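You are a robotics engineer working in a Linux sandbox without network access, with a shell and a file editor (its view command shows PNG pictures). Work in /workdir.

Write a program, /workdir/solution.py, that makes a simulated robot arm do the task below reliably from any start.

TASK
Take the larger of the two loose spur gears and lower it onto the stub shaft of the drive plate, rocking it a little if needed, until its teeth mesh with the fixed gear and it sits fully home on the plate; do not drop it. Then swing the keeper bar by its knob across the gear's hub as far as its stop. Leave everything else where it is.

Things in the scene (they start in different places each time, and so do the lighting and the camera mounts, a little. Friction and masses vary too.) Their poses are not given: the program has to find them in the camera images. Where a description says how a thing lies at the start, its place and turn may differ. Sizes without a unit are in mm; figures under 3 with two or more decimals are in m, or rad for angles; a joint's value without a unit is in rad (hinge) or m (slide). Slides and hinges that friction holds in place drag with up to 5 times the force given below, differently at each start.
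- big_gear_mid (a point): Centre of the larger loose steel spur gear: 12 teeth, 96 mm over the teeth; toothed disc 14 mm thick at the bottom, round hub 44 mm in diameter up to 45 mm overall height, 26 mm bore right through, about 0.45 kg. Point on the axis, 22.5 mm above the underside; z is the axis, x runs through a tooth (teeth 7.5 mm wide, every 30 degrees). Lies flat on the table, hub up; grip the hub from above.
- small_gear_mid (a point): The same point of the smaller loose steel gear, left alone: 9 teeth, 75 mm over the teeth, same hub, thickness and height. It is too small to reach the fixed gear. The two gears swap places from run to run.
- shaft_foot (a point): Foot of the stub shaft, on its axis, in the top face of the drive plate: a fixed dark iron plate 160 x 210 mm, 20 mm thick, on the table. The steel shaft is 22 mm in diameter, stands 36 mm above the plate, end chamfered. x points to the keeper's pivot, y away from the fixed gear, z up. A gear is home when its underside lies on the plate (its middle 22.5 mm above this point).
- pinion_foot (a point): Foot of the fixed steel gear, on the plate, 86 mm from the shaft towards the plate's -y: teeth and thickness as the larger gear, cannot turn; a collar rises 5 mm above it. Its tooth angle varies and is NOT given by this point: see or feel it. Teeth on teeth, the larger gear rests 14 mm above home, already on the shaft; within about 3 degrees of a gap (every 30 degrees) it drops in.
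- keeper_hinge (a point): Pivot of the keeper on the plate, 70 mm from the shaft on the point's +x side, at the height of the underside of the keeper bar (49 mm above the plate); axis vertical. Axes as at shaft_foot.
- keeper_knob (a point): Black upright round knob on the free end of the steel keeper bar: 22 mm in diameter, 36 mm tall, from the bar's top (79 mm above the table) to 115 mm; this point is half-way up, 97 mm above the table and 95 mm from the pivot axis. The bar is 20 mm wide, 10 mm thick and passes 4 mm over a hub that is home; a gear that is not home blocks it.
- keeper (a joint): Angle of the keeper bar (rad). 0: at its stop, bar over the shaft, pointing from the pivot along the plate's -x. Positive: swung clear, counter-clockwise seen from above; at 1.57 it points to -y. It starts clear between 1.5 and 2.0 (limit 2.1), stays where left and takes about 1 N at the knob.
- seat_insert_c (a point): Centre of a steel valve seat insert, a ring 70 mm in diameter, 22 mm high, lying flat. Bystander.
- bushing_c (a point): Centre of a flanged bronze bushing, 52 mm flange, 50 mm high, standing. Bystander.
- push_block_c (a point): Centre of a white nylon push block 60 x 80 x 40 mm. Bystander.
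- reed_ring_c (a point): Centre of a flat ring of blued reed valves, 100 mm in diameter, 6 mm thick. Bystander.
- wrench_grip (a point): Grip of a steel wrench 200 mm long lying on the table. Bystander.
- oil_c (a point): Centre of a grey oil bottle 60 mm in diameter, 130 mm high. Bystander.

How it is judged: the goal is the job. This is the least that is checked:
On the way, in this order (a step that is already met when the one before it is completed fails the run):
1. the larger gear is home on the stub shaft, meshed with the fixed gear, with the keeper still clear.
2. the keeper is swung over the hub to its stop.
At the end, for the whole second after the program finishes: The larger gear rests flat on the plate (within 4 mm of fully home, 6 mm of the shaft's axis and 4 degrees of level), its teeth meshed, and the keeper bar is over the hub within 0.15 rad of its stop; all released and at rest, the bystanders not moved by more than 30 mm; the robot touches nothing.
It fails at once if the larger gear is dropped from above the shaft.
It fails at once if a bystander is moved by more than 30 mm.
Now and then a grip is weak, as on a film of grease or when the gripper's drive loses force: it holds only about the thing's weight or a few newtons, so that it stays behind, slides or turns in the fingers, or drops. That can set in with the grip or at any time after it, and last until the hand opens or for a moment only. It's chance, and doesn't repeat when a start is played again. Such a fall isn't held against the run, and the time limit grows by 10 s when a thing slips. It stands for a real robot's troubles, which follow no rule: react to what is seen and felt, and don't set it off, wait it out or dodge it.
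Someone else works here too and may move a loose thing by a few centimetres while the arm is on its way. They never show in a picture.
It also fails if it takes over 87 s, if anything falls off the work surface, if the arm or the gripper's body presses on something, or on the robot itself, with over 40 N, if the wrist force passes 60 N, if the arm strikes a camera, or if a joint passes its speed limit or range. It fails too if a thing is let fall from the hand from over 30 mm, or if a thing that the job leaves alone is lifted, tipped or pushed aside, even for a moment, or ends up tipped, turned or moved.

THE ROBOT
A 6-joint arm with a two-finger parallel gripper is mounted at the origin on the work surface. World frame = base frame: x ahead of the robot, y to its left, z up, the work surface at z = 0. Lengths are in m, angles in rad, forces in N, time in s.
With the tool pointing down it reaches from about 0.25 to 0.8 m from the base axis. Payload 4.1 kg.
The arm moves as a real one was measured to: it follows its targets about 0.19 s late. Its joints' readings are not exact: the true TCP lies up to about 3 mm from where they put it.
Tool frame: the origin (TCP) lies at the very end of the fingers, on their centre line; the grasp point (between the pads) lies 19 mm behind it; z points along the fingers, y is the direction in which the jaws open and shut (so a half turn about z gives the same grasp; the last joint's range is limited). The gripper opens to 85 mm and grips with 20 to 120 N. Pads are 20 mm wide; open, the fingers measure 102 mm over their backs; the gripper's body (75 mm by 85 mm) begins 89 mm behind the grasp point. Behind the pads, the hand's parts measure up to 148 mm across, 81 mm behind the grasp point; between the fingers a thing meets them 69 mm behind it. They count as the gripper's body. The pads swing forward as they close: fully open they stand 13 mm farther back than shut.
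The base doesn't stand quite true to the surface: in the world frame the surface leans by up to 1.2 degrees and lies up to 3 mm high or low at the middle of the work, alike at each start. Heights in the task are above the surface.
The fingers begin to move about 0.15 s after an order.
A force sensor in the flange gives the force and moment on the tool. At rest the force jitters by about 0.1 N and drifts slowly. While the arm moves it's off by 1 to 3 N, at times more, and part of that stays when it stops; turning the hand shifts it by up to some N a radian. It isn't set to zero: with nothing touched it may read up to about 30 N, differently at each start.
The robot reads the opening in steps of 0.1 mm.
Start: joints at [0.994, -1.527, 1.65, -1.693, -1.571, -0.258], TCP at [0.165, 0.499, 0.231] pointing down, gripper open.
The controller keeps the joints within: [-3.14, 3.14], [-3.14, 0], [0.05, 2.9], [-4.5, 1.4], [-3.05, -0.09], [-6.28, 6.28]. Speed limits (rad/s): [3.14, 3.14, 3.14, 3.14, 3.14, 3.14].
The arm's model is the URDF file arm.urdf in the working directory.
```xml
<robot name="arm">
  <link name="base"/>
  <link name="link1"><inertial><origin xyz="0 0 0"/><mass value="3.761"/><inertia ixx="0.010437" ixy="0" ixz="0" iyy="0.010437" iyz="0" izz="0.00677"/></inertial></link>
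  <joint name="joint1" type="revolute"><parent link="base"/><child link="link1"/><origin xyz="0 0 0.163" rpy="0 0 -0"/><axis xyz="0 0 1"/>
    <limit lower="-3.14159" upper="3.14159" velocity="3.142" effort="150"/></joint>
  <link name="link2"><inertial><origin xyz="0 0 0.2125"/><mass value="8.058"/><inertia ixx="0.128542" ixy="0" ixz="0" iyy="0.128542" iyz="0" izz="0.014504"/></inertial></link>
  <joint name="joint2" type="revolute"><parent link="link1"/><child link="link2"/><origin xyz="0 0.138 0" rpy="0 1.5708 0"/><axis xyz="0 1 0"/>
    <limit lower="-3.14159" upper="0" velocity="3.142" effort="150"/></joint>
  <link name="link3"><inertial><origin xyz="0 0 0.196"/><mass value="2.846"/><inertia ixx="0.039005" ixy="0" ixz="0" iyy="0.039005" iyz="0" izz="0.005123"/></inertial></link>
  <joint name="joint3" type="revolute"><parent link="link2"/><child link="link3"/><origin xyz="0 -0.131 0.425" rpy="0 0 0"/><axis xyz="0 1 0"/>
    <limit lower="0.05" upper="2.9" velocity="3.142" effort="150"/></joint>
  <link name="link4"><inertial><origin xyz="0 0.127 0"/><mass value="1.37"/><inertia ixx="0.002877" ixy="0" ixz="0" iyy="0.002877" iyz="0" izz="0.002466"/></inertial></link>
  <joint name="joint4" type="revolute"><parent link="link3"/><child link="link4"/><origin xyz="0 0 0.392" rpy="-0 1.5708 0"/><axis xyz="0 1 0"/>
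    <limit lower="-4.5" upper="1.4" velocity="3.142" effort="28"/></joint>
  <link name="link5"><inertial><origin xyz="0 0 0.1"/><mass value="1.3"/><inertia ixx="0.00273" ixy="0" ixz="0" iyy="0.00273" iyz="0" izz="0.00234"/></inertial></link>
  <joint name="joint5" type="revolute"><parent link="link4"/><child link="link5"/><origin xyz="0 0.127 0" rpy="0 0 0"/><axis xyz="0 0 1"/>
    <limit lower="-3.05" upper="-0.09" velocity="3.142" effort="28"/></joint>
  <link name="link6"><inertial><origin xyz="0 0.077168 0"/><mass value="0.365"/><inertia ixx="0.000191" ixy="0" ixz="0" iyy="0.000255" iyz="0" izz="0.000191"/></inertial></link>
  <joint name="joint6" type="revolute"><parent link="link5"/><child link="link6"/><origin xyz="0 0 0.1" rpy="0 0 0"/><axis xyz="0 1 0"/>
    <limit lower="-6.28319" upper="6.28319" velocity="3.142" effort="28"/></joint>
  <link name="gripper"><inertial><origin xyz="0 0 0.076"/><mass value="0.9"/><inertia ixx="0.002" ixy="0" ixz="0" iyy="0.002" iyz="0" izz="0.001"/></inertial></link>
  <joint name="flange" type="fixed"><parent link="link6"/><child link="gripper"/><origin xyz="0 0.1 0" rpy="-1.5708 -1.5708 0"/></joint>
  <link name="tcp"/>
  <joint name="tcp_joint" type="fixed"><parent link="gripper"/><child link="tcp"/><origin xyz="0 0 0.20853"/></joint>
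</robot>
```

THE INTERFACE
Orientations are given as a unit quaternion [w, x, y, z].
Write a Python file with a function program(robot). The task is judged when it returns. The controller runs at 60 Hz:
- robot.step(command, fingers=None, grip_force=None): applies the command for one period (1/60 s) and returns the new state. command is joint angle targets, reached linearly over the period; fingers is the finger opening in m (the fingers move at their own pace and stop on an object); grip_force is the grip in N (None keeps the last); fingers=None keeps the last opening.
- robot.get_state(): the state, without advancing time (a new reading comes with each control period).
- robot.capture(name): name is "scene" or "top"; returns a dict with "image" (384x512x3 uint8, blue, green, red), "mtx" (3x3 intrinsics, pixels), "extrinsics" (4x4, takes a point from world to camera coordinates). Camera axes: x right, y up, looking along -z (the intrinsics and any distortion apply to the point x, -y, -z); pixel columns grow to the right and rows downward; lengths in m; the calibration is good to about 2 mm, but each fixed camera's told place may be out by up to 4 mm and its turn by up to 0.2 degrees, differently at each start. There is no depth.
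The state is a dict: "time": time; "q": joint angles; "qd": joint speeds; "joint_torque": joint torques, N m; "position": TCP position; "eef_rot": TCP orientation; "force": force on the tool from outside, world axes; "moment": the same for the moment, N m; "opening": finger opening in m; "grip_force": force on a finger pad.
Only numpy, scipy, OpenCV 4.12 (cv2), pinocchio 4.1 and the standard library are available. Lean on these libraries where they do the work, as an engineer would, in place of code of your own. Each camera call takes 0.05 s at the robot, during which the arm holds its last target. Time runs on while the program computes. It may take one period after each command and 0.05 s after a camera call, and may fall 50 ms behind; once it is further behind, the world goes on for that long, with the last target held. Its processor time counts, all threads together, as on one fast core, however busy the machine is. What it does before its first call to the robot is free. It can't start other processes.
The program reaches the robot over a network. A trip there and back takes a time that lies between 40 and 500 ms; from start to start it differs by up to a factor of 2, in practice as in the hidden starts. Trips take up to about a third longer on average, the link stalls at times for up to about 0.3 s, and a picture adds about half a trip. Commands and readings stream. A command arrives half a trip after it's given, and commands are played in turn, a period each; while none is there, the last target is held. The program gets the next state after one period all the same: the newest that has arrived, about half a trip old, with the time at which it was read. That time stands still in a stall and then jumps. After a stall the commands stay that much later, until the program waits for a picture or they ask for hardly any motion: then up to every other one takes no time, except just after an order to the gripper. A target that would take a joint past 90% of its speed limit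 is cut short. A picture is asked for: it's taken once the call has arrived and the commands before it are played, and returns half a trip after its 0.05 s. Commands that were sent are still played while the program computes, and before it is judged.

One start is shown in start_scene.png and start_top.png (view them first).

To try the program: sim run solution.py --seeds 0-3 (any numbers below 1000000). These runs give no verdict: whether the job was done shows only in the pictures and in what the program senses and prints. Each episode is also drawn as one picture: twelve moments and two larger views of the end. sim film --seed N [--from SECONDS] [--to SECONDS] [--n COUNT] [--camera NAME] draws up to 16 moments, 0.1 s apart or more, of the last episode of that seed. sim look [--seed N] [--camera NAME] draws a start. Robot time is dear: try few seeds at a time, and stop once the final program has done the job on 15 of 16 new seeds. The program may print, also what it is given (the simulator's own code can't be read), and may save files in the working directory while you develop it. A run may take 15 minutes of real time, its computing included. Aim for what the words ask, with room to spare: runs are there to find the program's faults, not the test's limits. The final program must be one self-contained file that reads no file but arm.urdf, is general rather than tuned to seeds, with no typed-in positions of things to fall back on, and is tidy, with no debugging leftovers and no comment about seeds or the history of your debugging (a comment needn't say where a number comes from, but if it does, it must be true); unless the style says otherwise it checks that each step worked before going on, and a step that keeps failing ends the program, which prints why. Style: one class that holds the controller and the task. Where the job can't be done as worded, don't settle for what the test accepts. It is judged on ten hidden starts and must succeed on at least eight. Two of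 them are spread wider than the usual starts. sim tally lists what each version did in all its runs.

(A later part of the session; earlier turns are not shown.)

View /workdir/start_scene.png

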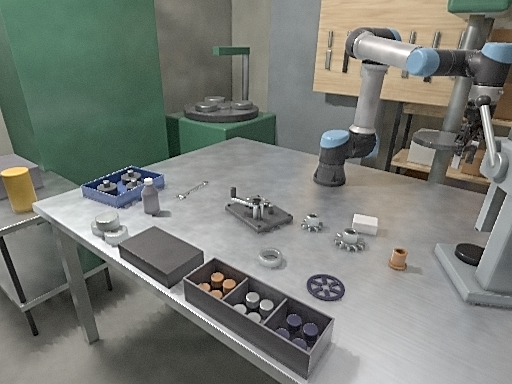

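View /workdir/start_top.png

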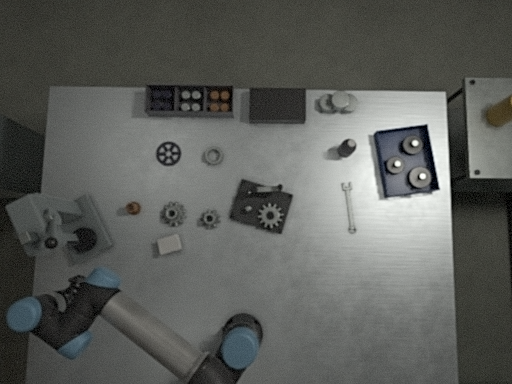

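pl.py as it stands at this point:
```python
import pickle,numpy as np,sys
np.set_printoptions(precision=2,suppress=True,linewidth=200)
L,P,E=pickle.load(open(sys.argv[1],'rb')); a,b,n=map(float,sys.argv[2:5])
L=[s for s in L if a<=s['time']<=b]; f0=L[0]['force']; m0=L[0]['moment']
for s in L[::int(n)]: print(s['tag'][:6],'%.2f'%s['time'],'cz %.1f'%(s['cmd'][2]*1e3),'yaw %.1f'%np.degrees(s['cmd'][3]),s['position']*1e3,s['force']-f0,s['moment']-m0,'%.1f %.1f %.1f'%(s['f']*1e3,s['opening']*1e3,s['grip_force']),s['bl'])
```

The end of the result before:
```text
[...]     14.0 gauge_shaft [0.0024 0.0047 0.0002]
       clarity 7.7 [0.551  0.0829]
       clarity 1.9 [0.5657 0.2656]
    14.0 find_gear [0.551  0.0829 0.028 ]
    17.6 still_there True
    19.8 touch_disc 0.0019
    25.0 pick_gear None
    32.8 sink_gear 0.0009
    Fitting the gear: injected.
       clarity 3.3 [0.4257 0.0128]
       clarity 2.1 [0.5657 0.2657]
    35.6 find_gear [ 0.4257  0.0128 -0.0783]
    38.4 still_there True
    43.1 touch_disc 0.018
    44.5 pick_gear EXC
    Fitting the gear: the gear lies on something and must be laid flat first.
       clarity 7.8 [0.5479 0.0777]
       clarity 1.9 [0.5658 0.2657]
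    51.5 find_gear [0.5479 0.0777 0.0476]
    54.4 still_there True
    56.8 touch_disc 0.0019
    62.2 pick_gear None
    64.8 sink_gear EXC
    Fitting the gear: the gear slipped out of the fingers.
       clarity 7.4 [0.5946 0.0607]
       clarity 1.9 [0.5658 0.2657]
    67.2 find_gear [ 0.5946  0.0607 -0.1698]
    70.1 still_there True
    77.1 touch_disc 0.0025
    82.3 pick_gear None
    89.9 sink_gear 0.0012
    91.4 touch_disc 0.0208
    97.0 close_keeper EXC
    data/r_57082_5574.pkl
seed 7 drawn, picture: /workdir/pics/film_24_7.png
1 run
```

```bash
cd /workdir; python3 pl.py data/r_75451_4886.pkl 42.8 61.5 10; python3 - <<'E'
import pickle,numpy as np
L,P,E=pickle.load(open('data/r_57082_5574.pkl','rb'))
for s in L[::6]:
    if 61<s['time']<64.3: print(s['time'],s['position'].round(3),s['opening'].__round__(4))
E
```

View /workdir/pics/film_24_7.png

```text
touch_ 42.80 cz 44.0 yaw 86.0 [ 432.92 -179.13   45.86] [0. 0. 0.] [0. 0. 0.] 54.0 53.9 0.1 0
touch_ 42.98 cz 42.8 yaw 86.0 [ 432.93 -179.12   44.64] [-0.05 -0.15  0.1 ] [ 0.01 -0.02 -0.  ] 54.0 53.9 0.1 0
 43.14 cz 44.8 yaw 86.0 [ 433.07 -179.24   43.63] [-0.24  0.84  4.93] [ 0.08  0.04 -0.03] 54.0 54.1 2.6 0
 43.31 cz 47.5 yaw 86.0 [ 433.15 -179.23   43.79] [0.28 0.2  0.77] [ 0.08 -0.12  0.01] 54.0 54.1 1.0 0
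 43.48 cz 47.5 yaw 86.0 [ 432.94 -179.13   46.4 ] [ 0.04 -0.04 -0.71] [-0. -0. -0.] 54.0 53.9 0.2 0
 43.59 cz 47.5 yaw 86.0 [ 432.92 -179.13   47.16] [-0.08  0.16 -1.11] [-0.01  0.01 -0.  ] 54.0 53.9 0.1 2
 43.81 cz 47.5 yaw 86.0 [ 432.91 -179.11   47.45] [-0.03  0.09 -0.92] [-0.02 -0.01  0.01] 54.0 53.9 0.1 6
 43.98 cz 47.5 yaw 86.0 [ 432.9  -179.1    47.47] [-0.15  0.05 -0.99] [-0.04 -0.02 -0.  ] 32.0 53.9 0.1 0
 44.14 cz 47.5 yaw 86.0 [ 432.94 -178.99   47.47] [-0.26  7.32  6.08] [ 2.31  0.1  -0.  ] 32.0 51.6 3.8 0
 44.31 cz 47.5 yaw 86.0 [ 433.64 -177.18   47.85] [-1.02 21.57 18.77] [ 6.69  0.26 -0.08] 32.0 45.3 17.3 0
 44.48 cz 47.5 yaw 86.0 [ 433.64 -177.17   47.85] [-1.13 21.23 18.58] [ 6.66  0.28 -0.08] 32.0 45.3 17.3 0
 44.64 cz 47.5 yaw 86.0 [ 433.64 -177.16   47.85] [-0.96 21.52 18.54] [ 6.64  0.27 -0.09] 32.0 45.3 17.3 0
 44.81 cz 47.5 yaw 86.0 [ 433.64 -177.17   47.85] [-0.85 21.42 18.62] [ 6.65  0.26 -0.09] 32.0 45.3 17.3 0
 44.98 cz 47.5 yaw 86.0 [ 433.64 -177.17   47.85] [-0.94 21.28 18.65] [ 6.66  0.28 -0.1 ] 32.0 45.3 17.3 0
 45.14 cz 47.5 yaw 86.0 [ 433.64 -177.16   47.85] [-1.   21.73 18.65] [ 6.67  0.25 -0.1 ] 32.0 45.3 17.3 0
 45.30 cz 47.5 yaw 86.0 [ 433.63 -177.17   47.85] [-1.04 21.55 18.51] [ 6.65  0.26 -0.09] 32.0 45.3 17.3 0
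 45.48 cz 47.5 yaw 86.0 [ 433.65 -177.17   47.86] [-0.95 21.52 18.74] [ 6.67  0.27 -0.09] 32.0 45.3 17.3 0
sink_g 45.64 cz 47.5 yaw 86.0 [ 433.64 -177.16   47.85] [-0.88 21.32 18.74] [ 6.66  0.26 -0.09] 32.0 45.3 17.3 0
sink_g 45.81 cz 47.5 yaw 86.0 [ 433.64 -177.17   47.85] [-1.02 21.32 18.75] [ 6.67  0.25 -0.11] 32.0 45.3 17.3 0
sink_g 45.98 cz 47.5 yaw 86.0 [ 433.65 -177.17   47.87] [-0.87 21.59 18.64] [ 6.67  0.27 -0.09] 32.0 45.3 17.3 0
sink_g 46.14 cz 47.5 yaw 86.0 [ 433.64 -177.16   47.85] [-0.91 21.3  18.68] [ 6.68  0.26 -0.09] 32.0 45.3 17.3 0
sink_g 46.31 cz 47.5 yaw 86.0 [ 433.63 -177.16   47.84] [-0.88 21.53 18.65] [ 6.66  0.26 -0.1 ] 32.0 45.3 17.3 0
sink_g 46.48 cz 47.5 yaw 86.0 [ 433.64 -177.17   47.85] [-0.95 21.37 18.73] [ 6.66  0.24 -0.09] 32.0 45.3 17.3 0
sink_g 46.64 cz 47.3 yaw 86.0 [ 433.65 -177.17   47.86] [-0.96 21.41 18.83] [ 6.67  0.27 -0.1 ] 32.0 45.3 17.3 0
sink_g 46.81 cz 45.5 yaw 86.0 [ 433.7  -177.19   47.78] [-1.49 22.45 22.5 ] [ 7.    0.44 -0.13] 32.0 45.3 17.7 0
 46.98 cz 48.9 yaw 87.0 [ 434.14 -177.31   47.26] [-3.48 25.57 35.67] [ 8.    1.07 -0.24] 32.0 45.3 19.7 0
 47.13 cz 49.7 yaw 90.9 [ 433.35 -177.12   48.01] [-0.38 18.74  7.28] [ 5.63  0.09 -0.16] 32.0 45.0 18.9 0
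 47.31 cz 49.7 yaw 91.0 [ 432.97 -177.22   48.82] [ 0.16 15.1   2.62] [ 4.74 -0.04 -0.11] 32.0 44.6 19.3 0
 47.48 cz 49.7 yaw 91.0 [ 432.94 -177.31   49.14] [ 0.49 14.64  1.77] [ 4.53 -0.13 -0.12] 32.0 44.5 19.3 0
 47.64 cz 49.7 yaw 91.0 [ 432.95 -177.33   49.21] [ 0.39 14.43  2.06] [ 4.5  -0.1  -0.13] 32.0 44.5 19.3 0
 47.81 cz 49.7 yaw 91.0 [ 432.93 -177.32   49.2 ] [ 0.34 14.31  1.93] [ 4.49 -0.11 -0.14] 32.0 44.5 19.3 0
 47.97 cz 49.7 yaw 91.0 [ 432.93 -177.34   49.22] [ 0.42 14.35  1.9 ] [ 4.46 -0.13 -0.14] 32.0 44.5 19.3 0
 48.14 cz 49.7 yaw 91.0 [ 432.93 -177.33   49.21] [ 0.16 14.23  1.84] [ 4.48 -0.12 -0.13] 32.0 44.5 19.3 0
 48.31 cz 49.7 yaw 91.0 [ 432.93 -177.33   49.21] [ 0.38 14.16  2.02] [ 4.49 -0.11 -0.13] 32.0 44.5 19.3 0
sink_g 48.48 cz 49.7 yaw 91.0 [ 432.93 -177.33   49.21] [ 0.31 14.26  1.94] [ 4.49 -0.12 -0.12] 32.0 44.5 19.3 0
sink_g 48.63 cz 49.7 yaw 91.0 [ 432.93 -177.33   49.21] [ 0.33 14.39  2.07] [ 4.48 -0.12 -0.12] 32.0 44.5 19.3 0
sink_g 48.81 cz 49.7 yaw 91.0 [ 432.93 -177.33   49.22] [ 0.2  14.13  2.04] [ 4.48 -0.11 -0.13] 32.0 44.5 19.3 0
sink_g 48.98 cz 49.7 yaw 91.0 [ 432.93 -177.34   49.21] [ 0.33 14.24  2.  ] [ 4.48 -0.12 -0.12] 32.0 44.5 19.3 0
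sink_g 49.14 cz 49.7 yaw 91.0 [ 432.94 -177.34   49.23] [ 0.4  14.37  1.94] [ 4.47 -0.13 -0.12] 32.0 44.5 19.3 0
sink_g 49.31 cz 49.7 yaw 91.0 [ 432.93 -177.33   49.21] [ 0.42 14.14  2.05] [ 4.49 -0.14 -0.13] 32.0 44.5 19.3 0
sink_g 49.48 cz 49.3 yaw 91.0 [ 432.93 -177.33   49.21] [ 0.42 14.24  1.92] [ 4.48 -0.13 -0.12] 32.0 44.5 19.3 0
sink_g 49.64 cz 47.5 yaw 91.0 [ 433.02 -177.34   49.08] [-0.29 15.38  6.35] [ 4.89  0.06 -0.12] 32.0 44.5 19.8 0
 49.81 cz 49.9 yaw 90.4 [ 433.41 -177.27   48.23] [-1.29 20.87 17.17] [ 6.2   0.32 -0.17] 32.0 44.5 23.4 0
 49.98 cz 50.4 yaw 84.5 [ 433.18 -177.25   48.91] [ 1.24 15.26  2.18] [ 4.69 -0.44  0.07] 32.0 44.5 19.5 0
 50.14 cz 50.8 yaw 81.0 [ 433.09 -177.42   49.74] [ 1.16 13.96  1.65] [ 4.2  -0.44  0.06] 32.0 44.2 19.5 0
 50.31 cz 50.8 yaw 81.0 [ 433.11 -177.57   50.29] [ 1.55 12.74  1.17] [ 3.85 -0.53  0.06] 32.0 44.0 19.4 0
 50.48 cz 50.8 yaw 81.0 [ 433.1  -177.63   50.44] [ 1.93 12.71  0.48] [ 3.73 -0.64  0.06] 32.0 43.8 19.5 0
 50.64 cz 50.8 yaw 81.0 [ 433.07 -177.62   50.44] [ 2.24 12.54  0.49] [ 3.71 -0.63  0.07] 32.0 43.8 19.5 0
 50.81 cz 50.8 yaw 81.0 [ 433.08 -177.62   50.44] [ 2.04 12.66  0.15] [ 3.71 -0.64  0.05] 32.0 43.8 19.5 0
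 50.98 cz 50.8 yaw 81.0 [ 433.08 -177.63   50.45] [ 2.19 12.56  0.48] [ 3.71 -0.61  0.07] 32.0 43.8 19.5 0
 51.14 cz 50.8 yaw 81.0 [ 433.07 -177.62   50.45] [ 2.11 12.53  0.37] [ 3.72 -0.64  0.07] 32.0 43.8 19.5 0
sink_g 51.31 cz 50.8 yaw 81.0 [ 433.07 -177.63   50.45] [ 2.16 12.42  0.39] [ 3.7  -0.63  0.07] 32.0 43.8 19.5 0
sink_g 51.48 cz 50.8 yaw 81.0 [ 433.08 -177.63   50.45] [ 2.16 12.6   0.51] [ 3.71 -0.63  0.06] 32.0 43.8 19.5 0
sink_g 51.64 cz 50.8 yaw 81.0 [ 433.06 -177.62   50.44] [ 2.23 12.69  0.38] [ 3.71 -0.62  0.07] 32.0 43.8 19.5 0
sink_g 51.81 cz 50.8 yaw 81.0 [ 433.08 -177.62   50.45] [ 2.1  12.5   0.58] [ 3.7  -0.62  0.07] 32.0 43.8 19.5 0
sink_g 51.98 cz 50.8 yaw 81.0 [ 433.07 -177.64   50.46] [ 2.2  12.58  0.28] [ 3.71 -0.62  0.06] 32.0 43.8 19.5 0
sink_g 52.14 cz 50.8 yaw 81.0 [ 433.07 -177.62   50.45] [ 2.11 12.65  0.47] [ 3.71 -0.63  0.06] 32.0 43.8 19.5 0
sink_g 52.31 cz 50.8 yaw 81.0 [ 433.07 -177.62   50.45] [ 1.98 12.41  0.31] [ 3.72 -0.6   0.06] 32.0 43.8 19.5 0
sink_g 52.48 cz 50.2 yaw 81.0 [ 433.07 -177.61   50.45] [ 2.02 12.69  0.16] [ 3.71 -0.62  0.07] 32.0 43.8 19.5 0
sink_g 52.64 cz 48.4 yaw 81.0 [ 433.16 -177.64   50.25] [ 1.05 14.19  5.37] [ 4.14 -0.35 -0.02] 32.0 43.8 20.5 0
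 52.81 cz 51.4 yaw 79.5 [ 433.47 -177.62   49.62] [-0.52 18.   13.08] [ 4.94  0.17 -0.11] 32.0 43.8 23.8 0
 52.98 cz 52.1 yaw 76.0 [ 433.14 -177.67   50.54] [ 2.07 11.54 -0.96] [ 3.4  -0.61  0.04] 32.0 43.8 19.6 0
 53.13 cz 52.1 yaw 76.0 [ 433.   -177.85   51.37] [ 2.31 10.14 -2.83] [ 2.85 -0.69  0.04] 32.0 43.5 19.9 0
 53.31 cz 52.1 yaw 76.0 [ 432.92 -177.95   51.63] [ 2.12  8.97 -3.17] [ 2.6  -0.68  0.03] 32.0 43.4 20.0 0
 53.48 cz 52.1 yaw 76.0 [ 432.91 -177.93   51.66] [ 2.31  9.03 -3.45] [ 2.56 -0.67  0.05] 32.0 43.3 20.0 0
 53.64 cz 52.1 yaw 76.0 [ 432.89 -177.93   51.65] [ 2.23  8.84 -3.52] [ 2.57 -0.7   0.03] 32.0 43.3 20.0 0
 53.81 cz 52.1 yaw 76.0 [ 432.9  -177.92   51.65] [ 2.09  8.98 -3.66] [ 2.58 -0.67  0.04] 32.0 43.3 20.0 0
 53.97 cz 52.1 yaw 76.0 [ 432.89 -177.93   51.66] [ 2.3   9.04 -3.57] [ 2.58 -0.7   0.04] 32.0 43.3 20.0 0
sink_g 54.14 cz 52.1 yaw 76.0 [ 432.9  -177.94   51.66] [ 2.34  9.02 -3.56] [ 2.58 -0.69  0.04] 32.0 43.3 20.0 0
sink_g 54.30 cz 52.1 yaw 76.0 [ 432.89 -177.94   51.67] [ 2.19  9.16 -3.63] [ 2.55 -0.67  0.03] 32.0 43.3 20.0 0
sink_g 54.48 cz 52.1 yaw 76.0 [ 432.9  -177.93   51.65] [ 2.15  8.78 -3.38] [ 2.58 -0.68  0.03] 32.0 43.3 20.0 0
sink_g 54.64 cz 52.1 yaw 76.0 [ 432.9  -177.93   51.66] [ 2.08  9.19 -3.51] [ 2.57 -0.7   0.03] 32.0 43.3 20.0 0
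sink_g 54.81 cz 52.1 yaw 76.0 [ 432.9  -177.92   51.65] [ 2.07  9.02 -3.58] [ 2.57 -0.68  0.05] 32.0 43.3 20.0 0
sink_g 54.98 cz 52.1 yaw 76.0 [ 432.9  -177.93   51.65] [ 2.12  8.75 -3.55] [ 2.58 -0.68  0.04] 32.0 43.3 20.0 0
sink_g 55.14 cz 52.1 yaw 76.0 [ 432.9  -177.93   51.65] [ 2.27  9.08 -3.54] [ 2.57 -0.71  0.03] 32.0 43.3 20.0 0
sink_g 55.30 cz 51.6 yaw 76.0 [ 432.89 -177.93   51.65] [ 2.14  9.09 -3.53] [ 2.57 -0.69  0.04] 32.0 43.3 20.0 0
sink_g 55.48 cz 49.7 yaw 76.0 [ 432.99 -177.95   51.46] [ 1.56 10.09  0.83] [ 2.91 -0.48 -0.  ] 32.0 43.3 20.7 0
 55.64 cz 52.2 yaw 76.4 [ 433.34 -178.01   50.58] [-0.65 14.97 13.23] [ 4.02  0.21 -0.09] 32.0 43.4 24.3 0
 55.81 cz 52.5 yaw 82.9 [ 433.03 -177.94   51.23] [ 1.12 10.07 -0.27] [ 2.86 -0.42 -0.02] 32.0 43.3 21.1 0
 55.98 cz 53.0 yaw 92.5 [ 432.9  -177.96   51.84] [ 1.01  9.34 -1.87] [ 2.63 -0.4  -0.03] 32.0 43.3 20.3 0
 56.13 cz 53.1 yaw 95.9 [ 432.75 -178.02   52.24] [-0.22  7.12 -3.58] [ 2.3  -0.12 -0.03] 32.0 43.3 20.0 0
 56.31 cz 53.1 yaw 96.0 [ 432.63 -178.08   52.48] [-0.21  5.25 -4.31] [ 2.    0.05 -0.06] 32.0 43.2 20.1 0
 56.48 cz 53.1 yaw 96.0 [ 432.59 -178.15   52.53] [-0.58  5.41 -4.71] [ 1.9   0.11 -0.05] 32.0 43.2 20.2 0
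 56.64 cz 53.1 yaw 96.0 [ 432.57 -178.14   52.54] [-0.65  5.27 -4.87] [ 1.87  0.12 -0.05] 32.0 43.2 20.2 0
 56.81 cz 53.1 yaw 96.0 [ 432.57 -178.14   52.54] [-0.65  5.26 -4.63] [ 1.87  0.13 -0.04] 32.0 43.2 20.2 0
 56.98 cz 53.1 yaw 96.0 [ 432.57 -178.16   52.54] [-0.64  5.31 -4.95] [ 1.89  0.12 -0.04] 32.0 43.2 20.2 0
 57.14 cz 53.1 yaw 96.0 [ 432.56 -178.13   52.53] [-0.62  5.28 -4.75] [ 1.89  0.15 -0.06] 32.0 43.2 20.2 0
 57.31 cz 53.1 yaw 96.0 [ 432.57 -178.14   52.54] [-0.64  5.03 -4.84] [ 1.88  0.14 -0.05] 32.0 43.2 20.2 0
sink_g 57.48 cz 53.1 yaw 96.0 [ 432.56 -178.15   52.54] [-0.63  5.19 -4.85] [ 1.89  0.13 -0.05] 32.0 43.2 20.2 0
sink_g 57.64 cz 53.1 yaw 96.0 [ 432.57 -178.14   52.55] [-0.74  5.18 -4.97] [ 1.88  0.14 -0.03] 32.0 43.2 20.2 0
sink_g 57.81 cz 53.1 yaw 96.0 [ 432.56 -178.14   52.54] [-0.48  5.13 -4.9 ] [ 1.88  0.13 -0.05] 32.0 43.2 20.2 0
sink_g 57.97 cz 53.1 yaw 96.0 [ 432.57 -178.14   52.54] [-0.53  5.23 -4.94] [ 1.88  0.15 -0.05] 32.0 43.2 20.2 0
sink_g 58.14 cz 53.1 yaw 96.0 [ 432.56 -178.13   52.53] [-0.48  5.23 -4.74] [ 1.88  0.12 -0.06] 32.0 43.2 20.2 0
sink_g 58.31 cz 53.1 yaw 96.0 [ 432.57 -178.13   52.53] [-0.67  5.2  -4.93] [ 1.89  0.14 -0.03] 32.0 43.2 20.2 0
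sink_g 58.48 cz 53.1 yaw 96.0 [ 432.57 -178.13   52.54] [-0.59  5.16 -4.61] [ 1.86  0.15 -0.05] 32.0 43.2 20.2 0
sink_g 58.64 cz 51.7 yaw 96.0 [ 432.57 -178.14   52.52] [-0.78  5.46 -4.29] [ 1.91  0.14 -0.04] 32.0 43.2 20.2 0
sink_g 58.81 cz 49.8 yaw 96.0 [ 432.65 -178.16   51.7 ] [-0.58  5.53 -3.58] [ 2.01  0.13 -0.  ] 32.0 43.2 20.2 0
sink_g 58.98 cz 48.0 yaw 96.0 [ 432.67 -178.14   50.07] [-0.84  5.34 -3.45] [2.01 0.03 0.  ] 32.0 43.2 20.2 0
sink_g 59.14 cz 46.2 yaw 96.0 [ 432.7  -178.14   48.29] [-0.1   5.44 -3.35] [ 2.02 -0.05 -0.  ] 32.0 43.2 20.2 0
sink_g 59.31 cz 44.3 yaw 96.0 [ 432.75 -178.38   46.61] [-0.99  3.11  1.51] [ 1.47  0.34 -0.05] 32.0 43.0 19.4 0
 59.48 cz 47.9 yaw 97.9 [ 432.87 -178.82   45.68] [-1.11  1.34  1.67] [ 0.99  0.32 -0.04] 32.0 42.6 19.5 0
 59.63 cz 48.5 yaw 101.0 [ 432.64 -178.69   46.81] [-0.28  0.61 -5.53] [ 0.5   0.03 -0.04] 32.0 42.6 20.5 0
 59.81 cz 48.5 yaw 101.0 [ 432.65 -178.72   47.81] [-0.02  0.47 -5.32] [ 0.46  0.04 -0.05] 32.0 42.6 20.5 0
 59.98 cz 48.5 yaw 101.0 [ 432.65 -178.74   48.06] [ 0.31  0.42 -5.17] [ 0.39  0.05 -0.08] 32.0 42.6 20.5 0
sink_g 60.14 cz 48.5 yaw 101.0 [ 432.66 -178.76   48.12] [ 0.13  0.18 -5.23] [ 0.39  0.02 -0.08] 32.0 42.6 20.5 0
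sink_g 60.31 cz 47.8 yaw 101.0 [ 432.66 -178.76   48.13] [ 0.13  0.13 -4.89] [ 0.38  0.02 -0.07] 32.0 42.6 20.5 0
sink_g 60.48 cz 45.9 yaw 101.0 [ 432.67 -178.76   47.74] [-0.27  0.33 -4.4 ] [ 0.43  0.07 -0.07] 32.0 42.6 20.5 0
sink_g 60.64 cz 44.1 yaw 101.0 [ 432.65 -178.75   46.28] [-0.25  0.48 -4.48] [ 0.44  0.08 -0.06] 32.0 42.6 20.5 0
 60.81 cz 46.6 yaw 101.0 [ 433.01 -179.04   44.98] [-1.15 -0.67  4.76] [ 0.51  0.36 -0.04] 54.0 42.5 19.1 0
 60.97 cz 46.6 yaw 101.0 [ 432.75 -178.97   45.43] [-0.4  -0.9  -3.78] [ 0.03  0.13 -0.06] 54.0 43.8 5.8 0
touch_ 61.14 cz 46.6 yaw 101.0 [ 432.94 -179.16   46.44] [-0.03 -1.41 -0.87] [-0.11  0.02 -0.08] 54.0 53.9 0.0 0
touch_ 61.31 cz 45.8 yaw 101.0 [ 432.92 -179.15   46.58] [-0.26 -1.33 -0.85] [-0.1   0.03 -0.08] 54.0 53.9 0.0 0
touch_ 61.48 cz 44.6 yaw 101.0 [ 432.93 -179.16   46.13] [-0.34 -1.11 -0.81] [-0.11  0.03 -0.06] 54.0 53.9 0.0 0
61.0833 [0.551 0.082 0.016] 0.0433
61.1833 [0.551 0.082 0.016] 0.0433
61.2833 [0.55  0.082 0.016] 0.0433
61.3833 [0.55  0.082 0.018] 0.0433
61.4833 [0.55  0.082 0.024] 0.0433
61.5833 [0.55  0.082 0.035] 0.0433
61.6833 [0.55  0.082 0.048] 0.0433
61.7833 [0.55  0.082 0.062] 0.0433
61.8833 [0.55  0.082 0.076] 0.0433
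61.9833 [0.55  0.082 0.087] 0.0433
62.0833 [0.55  0.082 0.093] 0.0433
62.1833 [0.55  0.082 0.096] 0.0433
62.2833 [0.55  0.082 0.097] 0.0433
62.3833 [0.55  0.082 0.098] 0.0433
62.4833 [0.551 0.082 0.098] 0.0433
62.5833 [0.552 0.082 0.098] 0.0433
62.6833 [0.557 0.08  0.098] 0.0433
62.7833 [0.566 0.078 0.098] 0.0433
62.8833 [0.577 0.074 0.098] 0.0433
62.9833 [0.589 0.069 0.098] 0.039
63.0833 [0.598 0.063 0.098] 0.032
63.1833 [0.601 0.056 0.098] 0.032
63.2833 [0.594 0.048 0.098] 0.032
63.3833 [0.579 0.039 0.098] 0.032
63.4833 [0.557 0.029 0.099] 0.032
63.5833 [0.529 0.017 0.099] 0.032
63.6833 [0.5   0.004 0.099] 0.032
63.7833 [ 0.474 -0.011  0.099] 0.032
63.8833 [ 0.453 -0.027  0.099] 0.032
63.9833 [ 0.438 -0.042  0.099] 0.032
64.0833 [ 0.428 -0.056  0.099] 0.032
64.1833 [ 0.424 -0.069  0.099] 0.032
64.2833 [ 0.422 -0.078  0.098] 0.032
```

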